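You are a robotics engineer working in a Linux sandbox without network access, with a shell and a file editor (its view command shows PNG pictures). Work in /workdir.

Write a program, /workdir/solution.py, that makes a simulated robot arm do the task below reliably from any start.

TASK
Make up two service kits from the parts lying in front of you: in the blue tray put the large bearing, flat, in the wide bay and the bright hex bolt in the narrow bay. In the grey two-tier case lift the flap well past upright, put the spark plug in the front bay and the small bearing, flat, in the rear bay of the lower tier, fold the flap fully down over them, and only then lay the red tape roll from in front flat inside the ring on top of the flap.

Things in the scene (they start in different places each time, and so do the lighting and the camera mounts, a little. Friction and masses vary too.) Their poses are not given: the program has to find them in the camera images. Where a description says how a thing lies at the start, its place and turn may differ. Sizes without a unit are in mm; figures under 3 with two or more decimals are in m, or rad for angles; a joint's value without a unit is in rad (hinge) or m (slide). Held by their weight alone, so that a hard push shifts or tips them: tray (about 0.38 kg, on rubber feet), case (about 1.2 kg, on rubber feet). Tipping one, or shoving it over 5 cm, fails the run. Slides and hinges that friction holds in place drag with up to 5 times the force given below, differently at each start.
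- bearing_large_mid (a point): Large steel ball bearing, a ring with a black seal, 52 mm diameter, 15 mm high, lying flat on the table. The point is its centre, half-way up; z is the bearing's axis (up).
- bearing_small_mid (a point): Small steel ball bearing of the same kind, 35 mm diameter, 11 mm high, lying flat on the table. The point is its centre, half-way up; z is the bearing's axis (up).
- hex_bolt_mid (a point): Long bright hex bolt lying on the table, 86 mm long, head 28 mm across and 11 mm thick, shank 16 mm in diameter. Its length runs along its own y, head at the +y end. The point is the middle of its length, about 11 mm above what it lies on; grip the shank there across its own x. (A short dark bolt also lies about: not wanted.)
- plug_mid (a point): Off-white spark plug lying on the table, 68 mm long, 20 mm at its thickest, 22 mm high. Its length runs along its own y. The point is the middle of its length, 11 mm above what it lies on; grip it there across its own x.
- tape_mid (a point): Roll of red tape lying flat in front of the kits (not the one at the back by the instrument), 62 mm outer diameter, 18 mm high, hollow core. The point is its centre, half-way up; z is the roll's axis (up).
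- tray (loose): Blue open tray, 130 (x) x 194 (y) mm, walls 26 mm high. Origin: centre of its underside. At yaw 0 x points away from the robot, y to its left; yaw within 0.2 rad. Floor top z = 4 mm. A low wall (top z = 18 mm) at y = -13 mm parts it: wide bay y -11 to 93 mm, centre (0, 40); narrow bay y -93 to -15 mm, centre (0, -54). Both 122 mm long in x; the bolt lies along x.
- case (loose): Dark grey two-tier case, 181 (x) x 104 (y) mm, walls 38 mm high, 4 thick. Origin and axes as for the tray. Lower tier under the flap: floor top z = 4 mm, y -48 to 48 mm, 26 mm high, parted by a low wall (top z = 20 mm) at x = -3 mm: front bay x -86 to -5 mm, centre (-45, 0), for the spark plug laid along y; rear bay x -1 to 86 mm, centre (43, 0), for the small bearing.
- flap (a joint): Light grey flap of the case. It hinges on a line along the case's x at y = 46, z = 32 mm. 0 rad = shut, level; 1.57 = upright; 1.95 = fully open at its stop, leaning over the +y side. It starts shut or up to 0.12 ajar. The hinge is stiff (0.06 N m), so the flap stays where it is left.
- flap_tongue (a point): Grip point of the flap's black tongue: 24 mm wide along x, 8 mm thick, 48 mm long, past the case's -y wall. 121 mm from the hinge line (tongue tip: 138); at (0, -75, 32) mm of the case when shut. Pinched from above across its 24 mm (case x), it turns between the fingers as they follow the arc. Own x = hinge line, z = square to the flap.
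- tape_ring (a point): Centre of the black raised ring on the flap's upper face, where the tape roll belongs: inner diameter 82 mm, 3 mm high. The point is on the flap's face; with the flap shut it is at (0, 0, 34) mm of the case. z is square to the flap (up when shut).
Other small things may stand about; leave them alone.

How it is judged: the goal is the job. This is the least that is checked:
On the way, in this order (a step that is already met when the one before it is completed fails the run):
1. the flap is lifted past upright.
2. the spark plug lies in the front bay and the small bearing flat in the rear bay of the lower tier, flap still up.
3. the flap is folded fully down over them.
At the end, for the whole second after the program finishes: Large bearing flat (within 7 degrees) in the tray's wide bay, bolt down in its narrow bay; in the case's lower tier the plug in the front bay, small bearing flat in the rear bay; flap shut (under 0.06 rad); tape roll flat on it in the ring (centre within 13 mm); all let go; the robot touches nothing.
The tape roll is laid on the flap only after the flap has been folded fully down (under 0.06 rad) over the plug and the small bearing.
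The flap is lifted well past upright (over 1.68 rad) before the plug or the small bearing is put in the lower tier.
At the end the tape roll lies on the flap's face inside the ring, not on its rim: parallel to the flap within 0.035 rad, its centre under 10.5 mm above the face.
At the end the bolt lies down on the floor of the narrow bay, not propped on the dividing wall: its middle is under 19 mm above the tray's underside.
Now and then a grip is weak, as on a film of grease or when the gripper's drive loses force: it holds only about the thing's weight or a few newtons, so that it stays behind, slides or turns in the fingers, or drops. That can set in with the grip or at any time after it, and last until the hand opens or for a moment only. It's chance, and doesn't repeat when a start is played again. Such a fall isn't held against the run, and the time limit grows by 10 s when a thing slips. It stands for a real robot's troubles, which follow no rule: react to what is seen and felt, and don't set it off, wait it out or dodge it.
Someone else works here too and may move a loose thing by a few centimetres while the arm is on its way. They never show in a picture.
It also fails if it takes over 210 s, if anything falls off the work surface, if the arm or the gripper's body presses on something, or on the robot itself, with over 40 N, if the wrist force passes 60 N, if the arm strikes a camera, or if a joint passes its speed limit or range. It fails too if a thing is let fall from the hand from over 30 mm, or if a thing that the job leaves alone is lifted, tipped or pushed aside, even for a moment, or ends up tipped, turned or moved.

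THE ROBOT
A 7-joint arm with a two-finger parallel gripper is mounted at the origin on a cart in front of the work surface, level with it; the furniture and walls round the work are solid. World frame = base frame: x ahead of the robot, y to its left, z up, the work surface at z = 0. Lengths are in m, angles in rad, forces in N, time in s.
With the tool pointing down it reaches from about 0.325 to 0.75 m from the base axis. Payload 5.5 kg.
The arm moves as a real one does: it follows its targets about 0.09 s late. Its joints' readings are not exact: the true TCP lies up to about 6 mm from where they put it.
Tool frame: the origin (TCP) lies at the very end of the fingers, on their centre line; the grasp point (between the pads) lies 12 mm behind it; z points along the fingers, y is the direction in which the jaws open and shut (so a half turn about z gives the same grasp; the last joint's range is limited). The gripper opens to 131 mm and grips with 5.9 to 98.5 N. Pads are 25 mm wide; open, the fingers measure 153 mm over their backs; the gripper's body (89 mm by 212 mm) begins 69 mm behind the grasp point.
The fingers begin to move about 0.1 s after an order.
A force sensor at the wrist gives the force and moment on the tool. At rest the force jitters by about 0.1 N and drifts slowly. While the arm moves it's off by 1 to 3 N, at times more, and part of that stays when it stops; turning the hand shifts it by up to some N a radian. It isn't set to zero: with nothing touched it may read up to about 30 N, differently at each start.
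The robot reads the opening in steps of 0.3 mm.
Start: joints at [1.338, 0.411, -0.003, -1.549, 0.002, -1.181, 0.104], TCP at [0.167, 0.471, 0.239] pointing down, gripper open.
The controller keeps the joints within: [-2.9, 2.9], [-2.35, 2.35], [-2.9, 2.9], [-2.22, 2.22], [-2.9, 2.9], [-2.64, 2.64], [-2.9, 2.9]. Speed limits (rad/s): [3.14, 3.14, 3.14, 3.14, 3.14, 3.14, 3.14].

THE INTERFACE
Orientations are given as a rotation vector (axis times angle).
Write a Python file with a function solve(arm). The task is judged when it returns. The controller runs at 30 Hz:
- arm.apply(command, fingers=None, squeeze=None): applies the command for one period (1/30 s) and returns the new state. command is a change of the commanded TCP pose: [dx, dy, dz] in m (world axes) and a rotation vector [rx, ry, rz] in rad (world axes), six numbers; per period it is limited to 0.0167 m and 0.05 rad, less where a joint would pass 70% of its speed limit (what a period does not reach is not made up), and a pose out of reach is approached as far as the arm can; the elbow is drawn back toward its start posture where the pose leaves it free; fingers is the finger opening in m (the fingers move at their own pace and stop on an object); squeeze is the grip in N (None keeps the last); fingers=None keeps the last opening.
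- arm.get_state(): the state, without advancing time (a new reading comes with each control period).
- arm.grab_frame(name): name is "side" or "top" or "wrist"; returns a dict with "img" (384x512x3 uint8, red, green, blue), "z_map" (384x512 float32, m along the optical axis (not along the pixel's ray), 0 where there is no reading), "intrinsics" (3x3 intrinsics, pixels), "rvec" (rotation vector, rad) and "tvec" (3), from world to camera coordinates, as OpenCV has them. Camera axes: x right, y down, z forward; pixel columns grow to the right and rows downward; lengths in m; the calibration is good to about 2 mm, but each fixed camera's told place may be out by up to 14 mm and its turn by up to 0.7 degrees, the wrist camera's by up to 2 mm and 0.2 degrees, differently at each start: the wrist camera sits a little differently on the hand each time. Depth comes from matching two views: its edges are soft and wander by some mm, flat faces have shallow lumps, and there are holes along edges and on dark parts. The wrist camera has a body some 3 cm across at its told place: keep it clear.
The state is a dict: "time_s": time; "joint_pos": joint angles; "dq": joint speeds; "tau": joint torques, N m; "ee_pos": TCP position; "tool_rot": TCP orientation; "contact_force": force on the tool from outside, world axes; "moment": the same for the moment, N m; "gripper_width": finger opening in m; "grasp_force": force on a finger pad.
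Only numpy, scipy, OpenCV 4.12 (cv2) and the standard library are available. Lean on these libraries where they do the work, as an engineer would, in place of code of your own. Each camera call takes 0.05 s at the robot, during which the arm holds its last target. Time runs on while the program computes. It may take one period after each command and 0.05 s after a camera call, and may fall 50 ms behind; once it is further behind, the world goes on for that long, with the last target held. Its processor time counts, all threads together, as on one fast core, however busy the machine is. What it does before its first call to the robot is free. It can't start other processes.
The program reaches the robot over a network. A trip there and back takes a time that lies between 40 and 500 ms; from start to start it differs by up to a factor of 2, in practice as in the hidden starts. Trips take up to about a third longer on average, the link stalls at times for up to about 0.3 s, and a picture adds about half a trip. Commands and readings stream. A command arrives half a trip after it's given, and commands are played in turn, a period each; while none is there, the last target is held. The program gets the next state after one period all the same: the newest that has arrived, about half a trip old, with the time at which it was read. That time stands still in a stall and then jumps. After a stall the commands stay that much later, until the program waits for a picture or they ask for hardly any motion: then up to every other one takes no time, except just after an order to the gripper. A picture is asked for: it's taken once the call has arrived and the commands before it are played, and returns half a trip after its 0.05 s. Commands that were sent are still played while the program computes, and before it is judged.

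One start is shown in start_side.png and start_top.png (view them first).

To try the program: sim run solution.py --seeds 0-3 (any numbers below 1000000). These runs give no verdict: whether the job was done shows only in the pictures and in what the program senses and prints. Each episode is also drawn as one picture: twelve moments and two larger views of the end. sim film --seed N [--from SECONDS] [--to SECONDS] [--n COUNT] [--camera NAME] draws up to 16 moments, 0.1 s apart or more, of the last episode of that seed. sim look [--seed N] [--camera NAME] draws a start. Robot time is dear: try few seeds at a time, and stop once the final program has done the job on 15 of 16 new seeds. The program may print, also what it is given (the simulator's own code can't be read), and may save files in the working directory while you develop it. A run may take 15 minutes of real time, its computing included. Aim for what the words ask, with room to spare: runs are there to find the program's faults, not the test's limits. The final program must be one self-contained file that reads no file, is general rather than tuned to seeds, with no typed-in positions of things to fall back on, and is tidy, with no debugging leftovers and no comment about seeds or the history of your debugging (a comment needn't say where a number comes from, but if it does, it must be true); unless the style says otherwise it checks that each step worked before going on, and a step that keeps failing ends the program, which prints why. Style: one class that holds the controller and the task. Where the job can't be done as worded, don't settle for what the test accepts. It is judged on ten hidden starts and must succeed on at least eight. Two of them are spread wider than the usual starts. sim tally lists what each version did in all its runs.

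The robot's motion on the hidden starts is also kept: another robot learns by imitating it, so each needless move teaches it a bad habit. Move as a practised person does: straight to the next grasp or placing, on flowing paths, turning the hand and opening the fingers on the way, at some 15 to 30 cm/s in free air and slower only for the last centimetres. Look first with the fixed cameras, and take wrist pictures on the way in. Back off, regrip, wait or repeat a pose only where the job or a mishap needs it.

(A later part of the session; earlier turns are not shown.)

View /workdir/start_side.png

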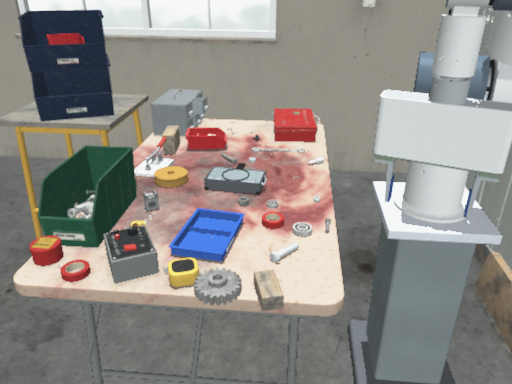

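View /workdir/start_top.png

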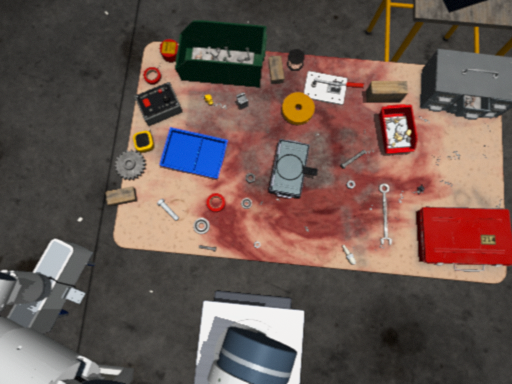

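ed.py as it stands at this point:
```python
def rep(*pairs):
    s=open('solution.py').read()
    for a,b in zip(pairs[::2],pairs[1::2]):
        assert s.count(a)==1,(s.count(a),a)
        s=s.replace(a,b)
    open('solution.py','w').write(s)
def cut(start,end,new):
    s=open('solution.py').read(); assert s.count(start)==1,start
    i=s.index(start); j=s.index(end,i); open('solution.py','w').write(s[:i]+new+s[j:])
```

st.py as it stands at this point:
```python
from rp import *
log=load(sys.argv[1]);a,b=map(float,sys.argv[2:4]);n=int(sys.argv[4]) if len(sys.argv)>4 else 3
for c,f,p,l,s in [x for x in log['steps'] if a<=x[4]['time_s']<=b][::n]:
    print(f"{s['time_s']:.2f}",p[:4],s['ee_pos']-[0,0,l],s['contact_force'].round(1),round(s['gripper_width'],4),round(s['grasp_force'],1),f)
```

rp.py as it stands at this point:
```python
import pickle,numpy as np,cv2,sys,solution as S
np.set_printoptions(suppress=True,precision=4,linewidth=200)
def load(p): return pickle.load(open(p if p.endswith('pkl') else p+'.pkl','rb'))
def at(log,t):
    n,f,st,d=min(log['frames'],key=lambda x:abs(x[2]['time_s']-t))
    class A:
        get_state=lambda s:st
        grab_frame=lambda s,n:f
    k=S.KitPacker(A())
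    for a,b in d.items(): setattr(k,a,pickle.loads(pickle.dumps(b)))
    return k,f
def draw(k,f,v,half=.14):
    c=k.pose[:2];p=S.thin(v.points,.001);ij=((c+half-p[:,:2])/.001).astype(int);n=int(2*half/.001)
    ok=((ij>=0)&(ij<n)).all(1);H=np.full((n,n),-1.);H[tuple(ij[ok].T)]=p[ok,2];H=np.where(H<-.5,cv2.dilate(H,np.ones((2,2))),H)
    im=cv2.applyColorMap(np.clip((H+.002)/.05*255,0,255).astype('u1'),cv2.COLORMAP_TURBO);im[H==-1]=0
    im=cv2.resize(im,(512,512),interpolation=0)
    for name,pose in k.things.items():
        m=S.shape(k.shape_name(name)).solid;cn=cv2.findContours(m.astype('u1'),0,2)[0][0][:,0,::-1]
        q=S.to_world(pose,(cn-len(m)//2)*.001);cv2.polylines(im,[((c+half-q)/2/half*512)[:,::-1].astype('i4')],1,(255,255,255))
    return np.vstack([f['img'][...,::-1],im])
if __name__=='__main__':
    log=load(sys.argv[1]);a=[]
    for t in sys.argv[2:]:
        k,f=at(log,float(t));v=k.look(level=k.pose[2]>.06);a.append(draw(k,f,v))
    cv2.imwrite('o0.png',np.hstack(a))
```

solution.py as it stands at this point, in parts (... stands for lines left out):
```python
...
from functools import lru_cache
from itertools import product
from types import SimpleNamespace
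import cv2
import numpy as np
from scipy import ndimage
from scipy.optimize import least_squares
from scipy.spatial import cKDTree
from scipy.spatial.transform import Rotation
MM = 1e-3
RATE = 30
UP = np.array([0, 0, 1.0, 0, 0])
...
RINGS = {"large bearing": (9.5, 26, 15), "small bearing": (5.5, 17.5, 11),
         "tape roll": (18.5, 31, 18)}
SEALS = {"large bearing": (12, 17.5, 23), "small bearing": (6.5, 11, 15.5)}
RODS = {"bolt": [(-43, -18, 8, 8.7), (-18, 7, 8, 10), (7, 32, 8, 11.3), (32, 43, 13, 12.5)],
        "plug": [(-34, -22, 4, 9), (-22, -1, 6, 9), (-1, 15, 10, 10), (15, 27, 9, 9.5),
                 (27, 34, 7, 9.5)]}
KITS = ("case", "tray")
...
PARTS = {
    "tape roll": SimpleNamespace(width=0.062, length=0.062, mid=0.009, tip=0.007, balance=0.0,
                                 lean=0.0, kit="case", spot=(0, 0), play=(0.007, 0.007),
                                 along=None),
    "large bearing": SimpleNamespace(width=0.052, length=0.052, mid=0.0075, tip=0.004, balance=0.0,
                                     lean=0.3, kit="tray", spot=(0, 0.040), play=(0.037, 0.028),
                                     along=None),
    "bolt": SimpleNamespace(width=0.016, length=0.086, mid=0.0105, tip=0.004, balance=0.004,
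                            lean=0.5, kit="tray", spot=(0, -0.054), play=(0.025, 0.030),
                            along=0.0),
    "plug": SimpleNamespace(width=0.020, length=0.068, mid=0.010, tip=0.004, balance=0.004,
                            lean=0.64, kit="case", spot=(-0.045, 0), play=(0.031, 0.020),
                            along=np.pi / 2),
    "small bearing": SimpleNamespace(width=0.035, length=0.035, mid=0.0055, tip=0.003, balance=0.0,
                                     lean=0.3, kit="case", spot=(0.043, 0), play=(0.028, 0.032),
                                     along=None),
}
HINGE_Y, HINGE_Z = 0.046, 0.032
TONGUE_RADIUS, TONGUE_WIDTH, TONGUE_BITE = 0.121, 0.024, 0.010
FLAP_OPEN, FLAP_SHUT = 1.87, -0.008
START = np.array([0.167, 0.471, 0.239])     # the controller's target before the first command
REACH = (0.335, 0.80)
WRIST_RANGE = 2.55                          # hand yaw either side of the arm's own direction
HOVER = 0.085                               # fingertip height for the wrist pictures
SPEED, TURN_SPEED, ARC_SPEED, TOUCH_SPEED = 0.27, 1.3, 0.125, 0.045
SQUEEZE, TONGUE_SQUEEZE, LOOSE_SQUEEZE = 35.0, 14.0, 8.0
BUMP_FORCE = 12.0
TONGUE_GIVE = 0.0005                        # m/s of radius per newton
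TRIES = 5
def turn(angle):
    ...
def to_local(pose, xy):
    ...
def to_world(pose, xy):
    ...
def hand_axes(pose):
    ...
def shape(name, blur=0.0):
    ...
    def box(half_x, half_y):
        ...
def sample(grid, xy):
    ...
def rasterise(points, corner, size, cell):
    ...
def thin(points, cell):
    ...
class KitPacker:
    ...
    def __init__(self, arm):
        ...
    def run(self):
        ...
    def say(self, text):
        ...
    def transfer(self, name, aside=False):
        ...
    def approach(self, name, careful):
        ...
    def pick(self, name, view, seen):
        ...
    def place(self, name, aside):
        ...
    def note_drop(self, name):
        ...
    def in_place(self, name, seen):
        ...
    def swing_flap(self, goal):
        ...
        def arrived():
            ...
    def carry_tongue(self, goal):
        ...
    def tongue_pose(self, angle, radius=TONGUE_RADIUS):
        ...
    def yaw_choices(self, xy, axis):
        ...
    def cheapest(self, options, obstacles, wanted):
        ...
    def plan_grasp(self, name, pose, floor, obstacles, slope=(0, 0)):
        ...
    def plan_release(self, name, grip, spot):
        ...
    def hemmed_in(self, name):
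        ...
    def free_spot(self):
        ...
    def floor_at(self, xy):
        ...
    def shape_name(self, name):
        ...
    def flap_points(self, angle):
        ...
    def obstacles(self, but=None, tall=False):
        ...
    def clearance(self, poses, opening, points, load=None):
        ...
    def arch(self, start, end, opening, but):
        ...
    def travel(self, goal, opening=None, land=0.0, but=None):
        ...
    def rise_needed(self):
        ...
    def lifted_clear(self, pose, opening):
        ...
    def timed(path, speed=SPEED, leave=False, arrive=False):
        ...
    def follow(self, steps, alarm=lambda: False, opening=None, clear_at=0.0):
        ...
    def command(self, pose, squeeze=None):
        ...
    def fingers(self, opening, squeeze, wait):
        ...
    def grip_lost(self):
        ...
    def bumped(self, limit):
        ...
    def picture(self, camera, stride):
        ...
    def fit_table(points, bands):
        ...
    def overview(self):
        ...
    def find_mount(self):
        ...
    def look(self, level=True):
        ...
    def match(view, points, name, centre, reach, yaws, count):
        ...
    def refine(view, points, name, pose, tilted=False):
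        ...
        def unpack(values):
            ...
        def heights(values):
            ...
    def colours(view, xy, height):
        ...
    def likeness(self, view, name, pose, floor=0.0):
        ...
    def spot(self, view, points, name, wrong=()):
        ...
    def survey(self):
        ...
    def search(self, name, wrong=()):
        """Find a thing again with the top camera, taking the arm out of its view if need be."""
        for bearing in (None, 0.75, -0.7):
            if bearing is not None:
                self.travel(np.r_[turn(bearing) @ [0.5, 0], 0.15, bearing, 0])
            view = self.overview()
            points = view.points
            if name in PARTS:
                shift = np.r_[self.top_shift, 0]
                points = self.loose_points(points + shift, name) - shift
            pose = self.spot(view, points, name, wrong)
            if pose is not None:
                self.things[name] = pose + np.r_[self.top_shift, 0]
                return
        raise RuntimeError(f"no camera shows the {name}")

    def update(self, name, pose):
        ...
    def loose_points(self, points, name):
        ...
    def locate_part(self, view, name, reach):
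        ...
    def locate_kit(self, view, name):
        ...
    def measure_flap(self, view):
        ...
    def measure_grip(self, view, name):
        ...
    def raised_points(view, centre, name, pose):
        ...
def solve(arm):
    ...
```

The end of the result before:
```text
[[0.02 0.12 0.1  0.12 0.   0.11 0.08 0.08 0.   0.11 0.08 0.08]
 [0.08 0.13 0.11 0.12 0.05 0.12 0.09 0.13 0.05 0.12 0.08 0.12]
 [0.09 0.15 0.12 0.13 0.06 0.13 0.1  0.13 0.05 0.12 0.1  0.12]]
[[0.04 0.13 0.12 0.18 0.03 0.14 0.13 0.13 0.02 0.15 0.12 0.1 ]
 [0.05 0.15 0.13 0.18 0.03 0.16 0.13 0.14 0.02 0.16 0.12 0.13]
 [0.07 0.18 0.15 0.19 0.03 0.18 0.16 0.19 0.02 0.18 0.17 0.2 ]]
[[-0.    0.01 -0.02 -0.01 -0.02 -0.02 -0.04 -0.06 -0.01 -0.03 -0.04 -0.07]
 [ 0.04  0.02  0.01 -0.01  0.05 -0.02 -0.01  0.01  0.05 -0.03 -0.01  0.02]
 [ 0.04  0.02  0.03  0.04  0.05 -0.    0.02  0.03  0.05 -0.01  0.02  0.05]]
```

```bash
cd /workdir; python3 - <<'E'
from ed import *
rep('for bearing in (None, 0.75, -0.7):','for bearing in np.roll([None, 0.75, -0.7], -len(wrong)):')
E
cat solution.py devtail.py > dev.py; sim run dev.py --seeds 0-1;  grep -v -E " likeness | arch |plan_|refine" data/r55_528_1263_.txt | cut -c1-220
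```

```text
seed 0: ran (57.31 s, 0.63 s of it while the program computed)
  peaks (forces smoothed over 0.04 s; joint_speed as a share of its limit): {'wrist_N': 23.77, 'joint_speed': 0.38}
  printed:
    [  8.4 s] large bearing in place
    [ 16.2 s] bolt in place
    [ 23.2 s] the flap stayed behind at 1.75 rad
    [ 26.9 s] flap open at 1.85 rad
    [ 35.3 s] plug in place
    [ 41.6 s] small bearing in place
    [ 47.5 s] flap shut at 0.03 rad
    [ 55.0 s] tape roll in place
    [ 55.8 s] both kits are made up
    log data/r55_528_1263_
seed 1: stopped at 19.66 s: the force at the wrist passed 60 N (19.66 s, 0.43 s of it while the program computed)
  peaks (forces smoothed over 0.04 s; joint_speed as a share of its limit): {'wrist_N': 61.76, 'joint_speed': 0.71}
  printed:
    [  9.8 s] large bearing in place
    [ 12.7 s] no room for the fingers round the bolt
    log data/r52_485_1267_
seed 0 drawn, picture: /workdir/pics/film_40_0.png
seed 1 drawn, picture: /workdir/pics/film_40_1.png
2 run
  3.04 look [] -> {plane=[0.0031, 0.008, -0.0011]} [15ms]
  3.04 locate_part ['large bearing'] -> {pose=[0.4032, 0.2639, 0.0] lift=-0.000 slope=[0.0052, 0.0127] score=0.966 floor=0.000} [12ms]
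  6.84 look [] -> {plane=[0.0059, 0.0025, -0.0009]} [11ms]
  6.84 measure_grip ['large bearing'] -> {centre=[-0.0011, 0.0, 0.0026] pitch=0.000} [4ms]
  6.84 locate_kit ['tray'] -> True [36ms]
  8.41 look [] -> {plane=[0.003, 0.0012, 0.0009]} [6ms]
  8.41 locate_part ['large bearing'] -> {pose=[0.6415, -0.0561, 0.0] lift=-0.000 slope=[0.004, 0.0041] score=0.894 floor=0.004} [16ms]
  8.41 say ['large bearing in place'] -> None [0ms]
 11.24 look [] -> {plane=[0.0123, -0.001, -0.0033]} [9ms]
 11.24 locate_part ['bolt'] -> {pose=[0.4318, -0.2573, 2.6102] lift=0.000 slope=[0.0005, 0.0] score=0.972 floor=0.000} [16ms]
 14.53 look [] -> {plane=[0.01, 0.0045, -0.0029]} [13ms]
 14.53 measure_grip ['bolt'] -> {centre=[0.0049, 0.0, 0.0083] pitch=0.000} [14ms]
 14.53 locate_kit ['tray'] -> True [36ms]
 16.16 look [] -> {plane=[0.005, 0.0022, -0.0]} [6ms]
 16.16 locate_part ['bolt'] -> {pose=[0.6399, -0.1433, 3.0993] lift=0.000 slope=[-0.0095, 0.0] score=0.966 floor=0.004} [32ms]
 16.16 say ['bolt in place'] -> None [0ms]
 16.16 hemmed_in ['plug'] -> False [4ms]
 16.16 hemmed_in ['small bearing'] -> False [0ms]
 18.85 look [] -> {plane=[0.0143, 0.0045, -0.0064]} [12ms]
 18.85 measure_flap [] -> 0.055 [0ms]
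 18.85 measure_flap [] -> 0.052 [0ms]
 18.85 locate_kit ['case'] -> True [28ms]
 23.17 look [] -> {plane=[0.0071, 0.0023, -0.0022]} [7ms]
 23.17 measure_flap [] -> 1.913 [0ms]
 23.17 measure_flap [] -> 1.913 [0ms]
 23.17 measure_flap [] -> 1.748 [0ms]
 23.17 locate_kit ['case'] -> True [28ms]
 23.17 say ['the flap stayed behind at 1.75 rad'] -> None [0ms]
 24.38 look [] -> {plane=[0.0123, 0.0079, -0.0065]} [11ms]
 24.38 measure_flap [] -> 1.754 [0ms]
 24.38 measure_flap [] -> 1.749 [0ms]
 24.38 locate_kit ['case'] -> True [27ms]
 26.92 look [] -> {plane=[0.0061, 0.004, -0.0018]} [6ms]
 26.92 measure_flap [] -> 1.841 [0ms]
 26.92 measure_flap [] -> 1.841 [4ms]
 26.92 measure_flap [] -> 1.849 [0ms]
 26.92 locate_kit ['case'] -> True [35ms]
 26.92 say ['flap open at 1.85 rad'] -> None [0ms]
 29.88 look [] -> {plane=[0.0152, -0.0005, -0.0055]} [12ms]
 29.88 locate_part ['plug'] -> {pose=[0.5143, -0.1193, 1.5454] lift=0.000 slope=[-0.0106, 0.0] score=0.983 floor=0.000} [19ms]
 29.88 hemmed_in ['plug'] -> False [0ms]
 33.57 look [] -> {plane=[0.0132, 0.0066, -0.0061]} [14ms]
 33.57 measure_grip ['plug'] -> {centre=[0.0033, 0.0, 0.004] pitch=0.000} [8ms]
 33.57 measure_flap [] -> 1.849 [4ms]
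 33.57 measure_flap [] -> 1.849 [0ms]
 33.57 locate_kit ['case'] -> True [32ms]
 35.26 look [] -> {plane=[0.0066, 0.0033, -0.0018]} [13ms]
 35.26 locate_part ['plug'] -> {pose=[0.5506, 0.2225, 1.6288] lift=0.001 slope=[-0.0103, 0.0] score=0.969 floor=0.004} [32ms]
 35.26 say ['plug in place'] -> None [0ms]
 36.92 look [] -> {plane=[0.0143, 0.0043, -0.0053]} [11ms]
 36.92 locate_part ['small bearing'] -> {pose=[0.4996, 0.0868, 0.0] lift=-0.000 slope=[0.0042, -0.0223] score=0.960 floor=0.000} [12ms]
 36.92 hemmed_in ['small bearing'] -> False [4ms]
 40.00 look [] -> {plane=[0.0131, 0.0066, -0.0069]} [13ms]
 40.00 measure_grip ['small bearing'] -> {centre=[0.0012, 0.0, 0.0017] pitch=0.000} [4ms]
 40.00 measure_flap [] -> 1.849 [4ms]
 40.00 measure_flap [] -> 1.849 [0ms]
 40.00 locate_kit ['case'] -> True [34ms]
 41.60 look [] -> {plane=[0.0065, 0.0033, -0.0021]} [6ms]
 41.60 locate_part ['small bearing'] -> {pose=[0.6388, 0.2255, 0.0] lift=-0.000 slope=[-0.0091, -0.0093] score=0.866 floor=0.004} [11ms]
 41.60 say ['small bearing in place'] -> None [0ms]
 43.32 look [] -> {plane=[0.012, 0.0074, -0.0063]} [13ms]
 43.32 measure_flap [] -> 1.891 [0ms]
 43.32 measure_flap [] -> 1.884 [0ms]
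 43.32 locate_kit ['case'] -> True [32ms]
 47.52 look [] -> {plane=[0.006, 0.0037, -0.0012]} [7ms]
 47.52 measure_flap [] -> 0.026 [0ms]
 47.52 say ['flap shut at 0.03 rad'] -> None [0ms]
 49.73 look [] -> {plane=[0.011, 0.0084, -0.0049]} [10ms]
 49.73 locate_part ['tape roll'] -> {pose=[0.3782, 0.359, 0.0] lift=0.001 slope=[0.0025, -0.0049] score=0.955 floor=0.000} [8ms]
 53.47 look [] -> {plane=[0.0087, 0.0106, -0.0048]} [9ms]
 53.47 measure_grip ['tape roll'] -> {centre=[0.0001, 0.0, 0.0011] pitch=0.000} [4ms]
 53.47 measure_flap [] -> 0.033 [4ms]
 53.47 measure_flap [] -> 0.035 [0ms]
 53.47 locate_kit ['case'] -> True [28ms]
 54.99 look [] -> {plane=[0.0043, 0.0053, -0.001]} [8ms]
 54.99 locate_part ['tape roll'] -> {pose=[0.5947, 0.2196, 0.0] lift=0.000 slope=[0.011, 0.0151] score=0.921 floor=0.036} [8ms]
 54.99 say ['tape roll in place'] -> None [0ms]
 55.81 say ['both kits are made up'] -> None [0ms]
```

```bash
cd /workdir; python3 st.py data/r55_528_1263_ 20.1 23.3; echo; python3 st.py data/r55_528_1263_ 44.4 47.6;  grep -v -E " likeness | arch " data/r52_485_1267_.txt | cut -c1-220 | tail -32;  python3 st.py data/r52_485_1267_ 17 20; python3 rp.py data/r52_485_1267_ 12.7 15 18
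```

View /workdir/pics/film_40_1.png

View /workdir/o0.png

```text
20.12 [ 0.5931  0.1362  0.0283 -1.5044] [0.593  0.1362 0.0273] [ 3.7  3.7 -9.9] 0.0461 0.0 0.0
20.22 [ 0.5931  0.1362  0.0283 -1.5044] [0.5923 0.1361 0.0261] [ 3.1  3.9 -9.9] 0.0423 0.0 0.0
20.29 [ 0.5931  0.1362  0.0289 -1.5044] [0.5919 0.1359 0.0252] [ 3.6  4.  -9.9] 0.0279 0.2 0.0
20.40 [ 0.5931  0.1366  0.0326 -1.5044] [0.5909 0.1358 0.0248] [  1.3   3.8 -11.3] 0.0238 14.0 0.0
20.51 [ 0.593   0.1377  0.0413 -1.5044] [0.591  0.1358 0.0259] [ -0.3   3.2 -13. ] 0.0238 14.0 0.0
20.60 [ 0.5928  0.1404  0.0529 -1.5044] [0.592  0.1362 0.0278] [  0.1   2.8 -13.8] 0.0238 14.0 0.0
20.71 [ 0.5925  0.1444  0.0647 -1.5044] [0.5928 0.1371 0.0348] [  3.7   3.9 -14.9] 0.0238 14.0 0.0
20.79 [ 0.5922  0.1497  0.0759 -1.5044] [0.592  0.1383 0.0436] [  4.    4.6 -14.1] 0.0238 14.0 0.0
20.91 [ 0.5918  0.1561  0.0865 -1.5044] [0.5918 0.1412 0.0584] [  1.9   6.2 -15.3] 0.0238 14.0 0.0
21.01 [ 0.5913  0.1637  0.0962 -1.5044] [0.5921 0.1447 0.0704] [  0.8   5.2 -14.5] 0.0238 14.0 0.0
21.10 [ 0.5907  0.1722  0.1051 -1.5044] [0.5918 0.1501 0.0805] [  2.1   2.9 -13.4] 0.0238 14.0 0.0
21.20 [ 0.5901  0.1815  0.113  -1.5044] [0.5913 0.1573 0.0908] [  1.    0.4 -11.5] 0.0238 14.0 0.0
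21.30 [ 0.5894  0.1915  0.1201 -1.5044] [0.5911 0.1659 0.1002] [  1.    1.4 -12. ] 0.0238 14.0 0.0
21.42 [ 0.5887  0.202   0.126  -1.5044] [0.5906 0.1771 0.1101] [ 1.4  0.6 -9.8] 0.0238 14.0 0.0
21.52 [ 0.588   0.2131  0.1309 -1.5044] [0.59   0.1869 0.1173] [ 0.2 -0.7 -9.3] 0.0238 14.0 0.0
21.62 [ 0.5872  0.2246  0.1346 -1.5044] [0.5893 0.1967 0.1232] [ 1.2 -0.2 -9.2] 0.0238 14.0 0.0
21.72 [ 0.5864  0.2364  0.1372 -1.5044] [0.5885 0.2079 0.1285] [ 0.6 -0.3 -7.9] 0.0238 14.0 0.0
21.81 [ 0.5856  0.2484  0.1386 -1.5044] [0.5878 0.2186 0.1326] [ 1.2  0.3 -8. ] 0.0238 14.0 0.0
21.92 [ 0.5848  0.2603  0.1388 -1.5044] [0.5868 0.2324 0.1365] [  1.6   2.5 -13.3] 0.0238 14.0 0.0
22.00 [ 0.5841  0.2714  0.1376 -1.5044] [0.5864 0.2432 0.1394] [  2.7   3.4 -18.7] 0.0238 14.0 0.0
22.12 [ 0.5835  0.2803  0.1356 -1.5044] [0.5864 0.2562 0.1413] [  4.4   1.4 -18.8] 0.0238 14.0 0.0
22.15 [ 0.5831  0.2865  0.1336 -1.5044] [0.586  0.2599 0.1407] [  3.7   2.5 -19.1] 0.0238 14.0 0.0
22.15 [ 0.5829  0.2896  0.1321 -1.5044] [0.586  0.2599 0.1407] [  3.7   2.5 -19.1] 0.0238 14.0 0.0
22.42 [ 0.5828  0.2904  0.1317 -1.5044] [0.5843 0.2837 0.1382] [-1.   4.5  6.5] 0.0238 14.0 0.0
22.52 [ 0.5828  0.2907  0.1323 -1.5044] [0.5845 0.2835 0.1383] [-3.5  3.8  5.8] 0.0238 14.0 0.04
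22.62 [ 0.5828  0.2907  0.1323 -1.5044] [0.5843 0.2874 0.1373] [-5.8  3.2 11.7] 0.0238 14.0 0.04
23.20 [ 0.5828  0.2907  0.1323 -1.5044] [0.5827 0.2938 0.1326] [  2.3   3.9 -11. ] 0.0398 0.0 0.04
23.30 [ 0.5828  0.2907  0.1328 -1.5044] [0.5832 0.2927 0.1328] [ 3.5  4.1 -9.4] 0.0401 0.0 0.04

44.42 [ 0.5904  0.3065  0.1371 -1.5177] [0.5904 0.307  0.1385] [  3.    4.6 -10.7] 0.0461 0.0 0.0
44.52 [ 0.5904  0.3065  0.1371 -1.5177] [0.5907 0.3069 0.137 ] [  3.7   4.1 -10.3] 0.0461 0.0 0.0
44.62 [ 0.5904  0.3065  0.1371 -1.5177] [0.5909 0.307  0.1371] [ 3.5  3.8 -9.8] 0.0458 0.0 0.0
44.70 [ 0.5904  0.306   0.1371 -1.5177] [0.5908 0.3069 0.137 ] [  3.3   4.  -10.2] 0.035 0.0 0.0
44.82 [ 0.5906  0.3024  0.1381 -1.5177] [0.5902 0.3071 0.1367] [ 0.6  6.3 -5.4] 0.0238 14.0 0.0
44.91 [ 0.5911  0.2939  0.1401 -1.5177] [0.5902 0.307  0.1368] [ 1.6  4.1 -6.1] 0.0238 14.0 0.0
45.02 [ 0.5917  0.2821  0.1419 -1.5177] [0.5901 0.307  0.1367] [ 1.3  5.3 -1.6] 0.0238 14.0 0.0
45.12 [ 0.5924  0.2697  0.1428 -1.5177] [0.5902 0.3067 0.1365] [ 0.9 12.9 10.8] 0.0238 14.0 0.0
45.18 [ 0.593   0.2572  0.143  -1.5177] [0.5902 0.3036 0.1373] [ 1.7 13.   7.8] 0.0238 14.0 0.0
45.32 [ 0.5937  0.2446  0.1418 -1.5177] [0.5909 0.2855 0.1395] [-0.  9.  5.] 0.0238 14.0 0.0
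45.41 [ 0.5944  0.2322  0.1392 -1.5177] [0.5912 0.2726 0.1399] [-0.2  7.3  1.3] 0.0238 14.0 0.0
45.49 [ 0.595   0.2202  0.1351 -1.5177] [0.5915 0.2615 0.1395] [-0.8  4.8 -1.6] 0.0238 14.0 0.0
45.56 [ 0.5956  0.2087  0.1296 -1.5177] [0.5918 0.2528 0.1386] [-0.9  4.2 -3.6] 0.0238 14.0 0.0
45.71 [ 0.5962  0.1979  0.1229 -1.5177] [0.5924 0.2339 0.1346] [-1.3  5.6 -5. ] 0.0241 14.1 0.0
45.83 [ 0.5967  0.1879  0.1149 -1.5177] [0.5927 0.2214 0.1303] [-1.1  4.9 -8.3] 0.0241 14.1 0.0
45.92 [ 0.5972  0.1788  0.106  -1.5177] [0.5933 0.2152 0.1277] [-2.7  7.3 -7.6] 0.0241 14.1 0.0
46.02 [ 0.5976  0.1708  0.0961 -1.5177] [0.5952 0.2033 0.122 ] [  1.4   6.5 -10.8] 0.0241 14.1 0.0
46.12 [ 0.598   0.1638  0.0854 -1.5177] [0.597  0.1929 0.117 ] [  1.2   7.  -10.6] 0.0238 14.0 0.0
46.23 [ 0.5983  0.1581  0.0741 -1.5177] [0.5988 0.1815 0.1102] [ 1.1  6.1 -6.9] 0.0238 14.0 0.0
46.30 [ 0.5985  0.1534  0.0623 -1.5177] [0.5992 0.1734 0.1026] [ 1.7  2.3 -6.5] 0.0238 14.0 0.0
46.42 [ 0.5987  0.1498  0.0504 -1.5177] [0.5997 0.1621 0.0883] [ 4.3  1.5 -5.5] 0.0238 14.0 0.0
46.52 [ 0.5989  0.1476  0.0393 -1.5177] [0.6001 0.1556 0.0769] [ 3.5 -0.4 -5. ] 0.0238 14.0 0.0
46.60 [ 0.5989  0.1464  0.0303 -1.5177] [0.6003 0.1517 0.0681] [ 4.4 -2.6 -3.9] 0.0238 14.0 0.0
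46.70 [ 0.5989  0.1458  0.0244 -1.5177] [0.6006 0.1476 0.0561] [ 3.  -1.3 -5.5] 0.0238 14.0 0.0
46.80 [ 0.599   0.1455  0.0217 -1.5177] [0.6007 0.145  0.0443] [ 3.9 -2.  -5.4] 0.0238 14.0 0.0
46.89 [ 0.599   0.1452  0.021  -1.5177] [0.6007 0.1437 0.0349] [ 5.9 -1.2 -6.3] 0.0238 14.0 0.0
47.01 [ 0.599   0.145   0.021  -1.5177] [0.6005 0.1436 0.0261] [ 5.6 -1.4 -8.1] 0.0238 14.0 0.04
47.10 [ 0.599   0.145   0.021  -1.5177] [0.6005 0.1436 0.0224] [ 5.8 -0.5 -7.2] 0.0238 14.0 0.04
  4.67 plan_grasp ['large bearing'] -> ([0.4583, -0.2688, 0.004, 1.2308, 0.0], 0.074, 0.026) [0ms]
  6.01 plan_release ['large bearing'] -> [0.657, -0.0793, 0.009, 1.2308, 0.0] [0ms]
  8.12 look [] -> {plane=[0.0077, 0.0016, -0.0016]} [10ms]
  8.12 measure_grip ['large bearing'] -> {centre=[-0.0003, 0.0, 0.0031] pitch=0.000} [8ms]
  8.12 refine ['tray'] -> {pose=[0.6604, -0.1163, 0.1005] lift=0.000 slope=[0.0, 0.0] score=0.919} [8ms]
  8.12 locate_kit ['tray'] -> True [35ms]
  8.12 plan_release ['large bearing'] -> [0.6565, -0.0763, 0.0094, 1.2308, 0.0] [0ms]
  9.78 look [] -> {plane=[0.0038, 0.0008, 0.0008]} [12ms]
  9.78 refine ['large bearing'] -> {pose=[0.653, -0.0739, 0.0] lift=-0.001 slope=[0.0125, 0.0055] score=0.952} [8ms]
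  9.78 locate_part ['large bearing'] -> {pose=[0.653, -0.0739, 0.0] lift=-0.001 slope=[0.0125, 0.0055] score=0.952 floor=0.004} [15ms]
  9.78 say ['large bearing in place'] -> None [0ms]
  9.78 plan_grasp ['bolt'] -> ([0.4771, 0.3573, 0.004, 0.3172, 0.0], 0.038, 0.009) [0ms]
 12.70 look [] -> {plane=[0.0059, 0.01, -0.0033]} [7ms]
 12.70 refine ['bolt'] -> {pose=[0.4754, 0.3639, 0.3608] lift=-0.000 slope=[0.0118, 0.0] score=0.982} [8ms]
 12.70 locate_part ['bolt'] -> {pose=[0.4754, 0.3639, 0.3608] lift=-0.000 slope=[0.0118, 0.0] score=0.982 floor=0.000} [23ms]
 12.70 plan_grasp ['bolt'] -> ([0.4773, 0.3647, 0.0088, 0.3608, 0.5], 0.038, -0.001) [4ms]
 12.70 say ['no room for the fingers round the bolt'] -> None [0ms]
 12.70 plan_grasp ['bolt'] -> ([0.4791, 0.3653, 0.004, 0.3608, 0.0], 0.038, 0.015) [0ms]
 13.50 look [] -> {plane=[0.0053, 0.0099, -0.0031]} [10ms]
 13.50 measure_flap [] -> 0.021 [0ms]
 13.50 refine ['case'] -> {pose=[0.5485, 0.2803, 0.1928] lift=0.000 slope=[0.0, 0.0] score=0.980} [4ms]
 13.50 measure_flap [] -> 0.020 [4ms]
 13.50 locate_kit ['case'] -> True [34ms]
 13.50 refine ['bolt'] -> {pose=[0.4755, 0.3638, 0.361] lift=-0.000 slope=[0.0041, 0.0] score=0.983} [8ms]
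 13.50 locate_part ['bolt'] -> {pose=[0.4755, 0.3638, 0.361] lift=-0.000 slope=[0.0041, 0.0] score=0.983 floor=0.000} [20ms]
 13.50 plan_grasp ['bolt'] -> ([0.4775, 0.3646, 0.0088, 0.361, 0.5], 0.038, 0.007) [0ms]
 15.09 plan_release ['bolt'] -> [0.6628, -0.1704, 0.0108, 0.1005, 0.5] [2ms]
 18.36 look [] -> {plane=[0.0033, 0.0083, 0.0007]} [14ms]
 18.36 measure_grip ['bolt'] -> {centre=[-0.0011, 0.0, 0.0011] pitch=-0.480} [12ms]
 18.36 refine ['tray'] -> {pose=[0.6587, -0.1121, 0.0934] lift=0.000 slope=[0.0, 0.0] score=0.779} [8ms]
 18.36 locate_kit ['tray'] -> True [31ms]
 18.36 plan_release ['bolt'] -> [0.6643, -0.1658, 0.014, 0.0934, 0.48] [0ms]
17.02 [0.595  0.0253 0.1277 0.1958] [0.57   0.1008 0.1327] [ 1.1 -6.  -3.4] 0.0152 35.0 0.0
17.12 [ 0.6038 -0.0001  0.1273  0.1834] [0.5787 0.0756 0.1334] [ 0.7 -5.5 -4.6] 0.0152 35.0 0.0
17.17 [ 0.6126 -0.0255  0.1265  0.1711] [0.5823 0.0652 0.1337] [ 1.5 -4.5 -4.6] 0.0152 35.0 0.0
17.32 [ 0.6214 -0.0509  0.1251  0.1587] [0.5967 0.0245 0.1347] [ 0.5 -7.  -6.1] 0.0152 35.0 0.0
17.43 [ 0.6301 -0.0762  0.123   0.1464] [ 0.6061 -0.002   0.1353] [ 0.3 -7.3 -4.3] 0.0152 35.0 0.0
17.51 [ 0.6389 -0.1014  0.1201  0.1341] [ 0.6113 -0.0196  0.1309] [ 1.3 -8.  -5.2] 0.0152 35.0 0.0
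17.62 [ 0.6475 -0.1263  0.1156  0.1219] [ 0.6171 -0.0355  0.1266] [ 0.4 -4.8 -3.4] 0.0152 35.0 0.0
17.72 [ 0.6554 -0.149   0.1085  0.1109] [ 0.621  -0.0523  0.1275] [ 1.8 -5.5 -5. ] 0.0152 35.0 0.0
17.80 [ 0.6606 -0.1641  0.1009  0.1036] [ 0.6238 -0.0641  0.1289] [ 0.9 -7.7 -2.7] 0.0152 35.0 0.0
17.91 [ 0.6625 -0.1697  0.0966  0.1008] [ 0.6262 -0.0722  0.1228] [ 1.2 -3.3 -3.4] 0.0152 35.0 0.0
18.47 [ 0.6256 -0.1143  0.0991  0.1005] [ 0.6253 -0.114   0.096 ] [ 0.5 -6.3 -4. ] 0.0152 35.0 0.0
18.57 [ 0.6262 -0.1151  0.0986  0.1004] [ 0.6254 -0.1132  0.0953] [ 0.5 -5.6 -4.3] 0.0152 35.0 0.0
18.67 [ 0.6305 -0.1209  0.095   0.0996] [ 0.6251 -0.1138  0.0949] [ 0.7 -6.2 -4.2] 0.0152 35.0 0.0
18.75 [ 0.6404 -0.134   0.086   0.0978] [ 0.625  -0.1138  0.0946] [ 0.3 -5.8 -3.8] 0.0152 35.0 0.0
18.82 [ 0.6524 -0.15    0.0725  0.0956] [ 0.6257 -0.1139  0.094 ] [ 0.6 -5.6 -3.7] 0.0152 35.0 0.0
18.98 [ 0.6607 -0.161   0.057   0.0941] [ 0.6297 -0.1208  0.0859] [ 0.6 -2.6 -3.3] 0.0152 35.0 0.0
19.06 [ 0.6639 -0.1652  0.0421  0.0935] [ 0.632  -0.1341  0.0758] [-0.  -5.7 -4.3] 0.0152 35.0 0.0
19.18 [ 0.6643 -0.1658  0.0302  0.0934] [ 0.6331 -0.1538  0.058 ] [-0.4 -9.  -5.9] 0.0152 35.0 0.0
19.26 [ 0.6643 -0.1658  0.0218  0.0934] [ 0.6339 -0.1594  0.0489] [ 0.9 -7.8 -3.6] 0.0152 35.0 0.0
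19.37 [ 0.6643 -0.1658  0.0166  0.0934] [ 0.6362 -0.16    0.0339] [ 3.1 -6.  -1.4] 0.0152 35.0 0.0
19.48 [ 0.6643 -0.1658  0.0144  0.0934] [ 0.6358 -0.1621  0.0217] [ 4.2 -3.8  4.8] 0.0152 35.0 0.0
```

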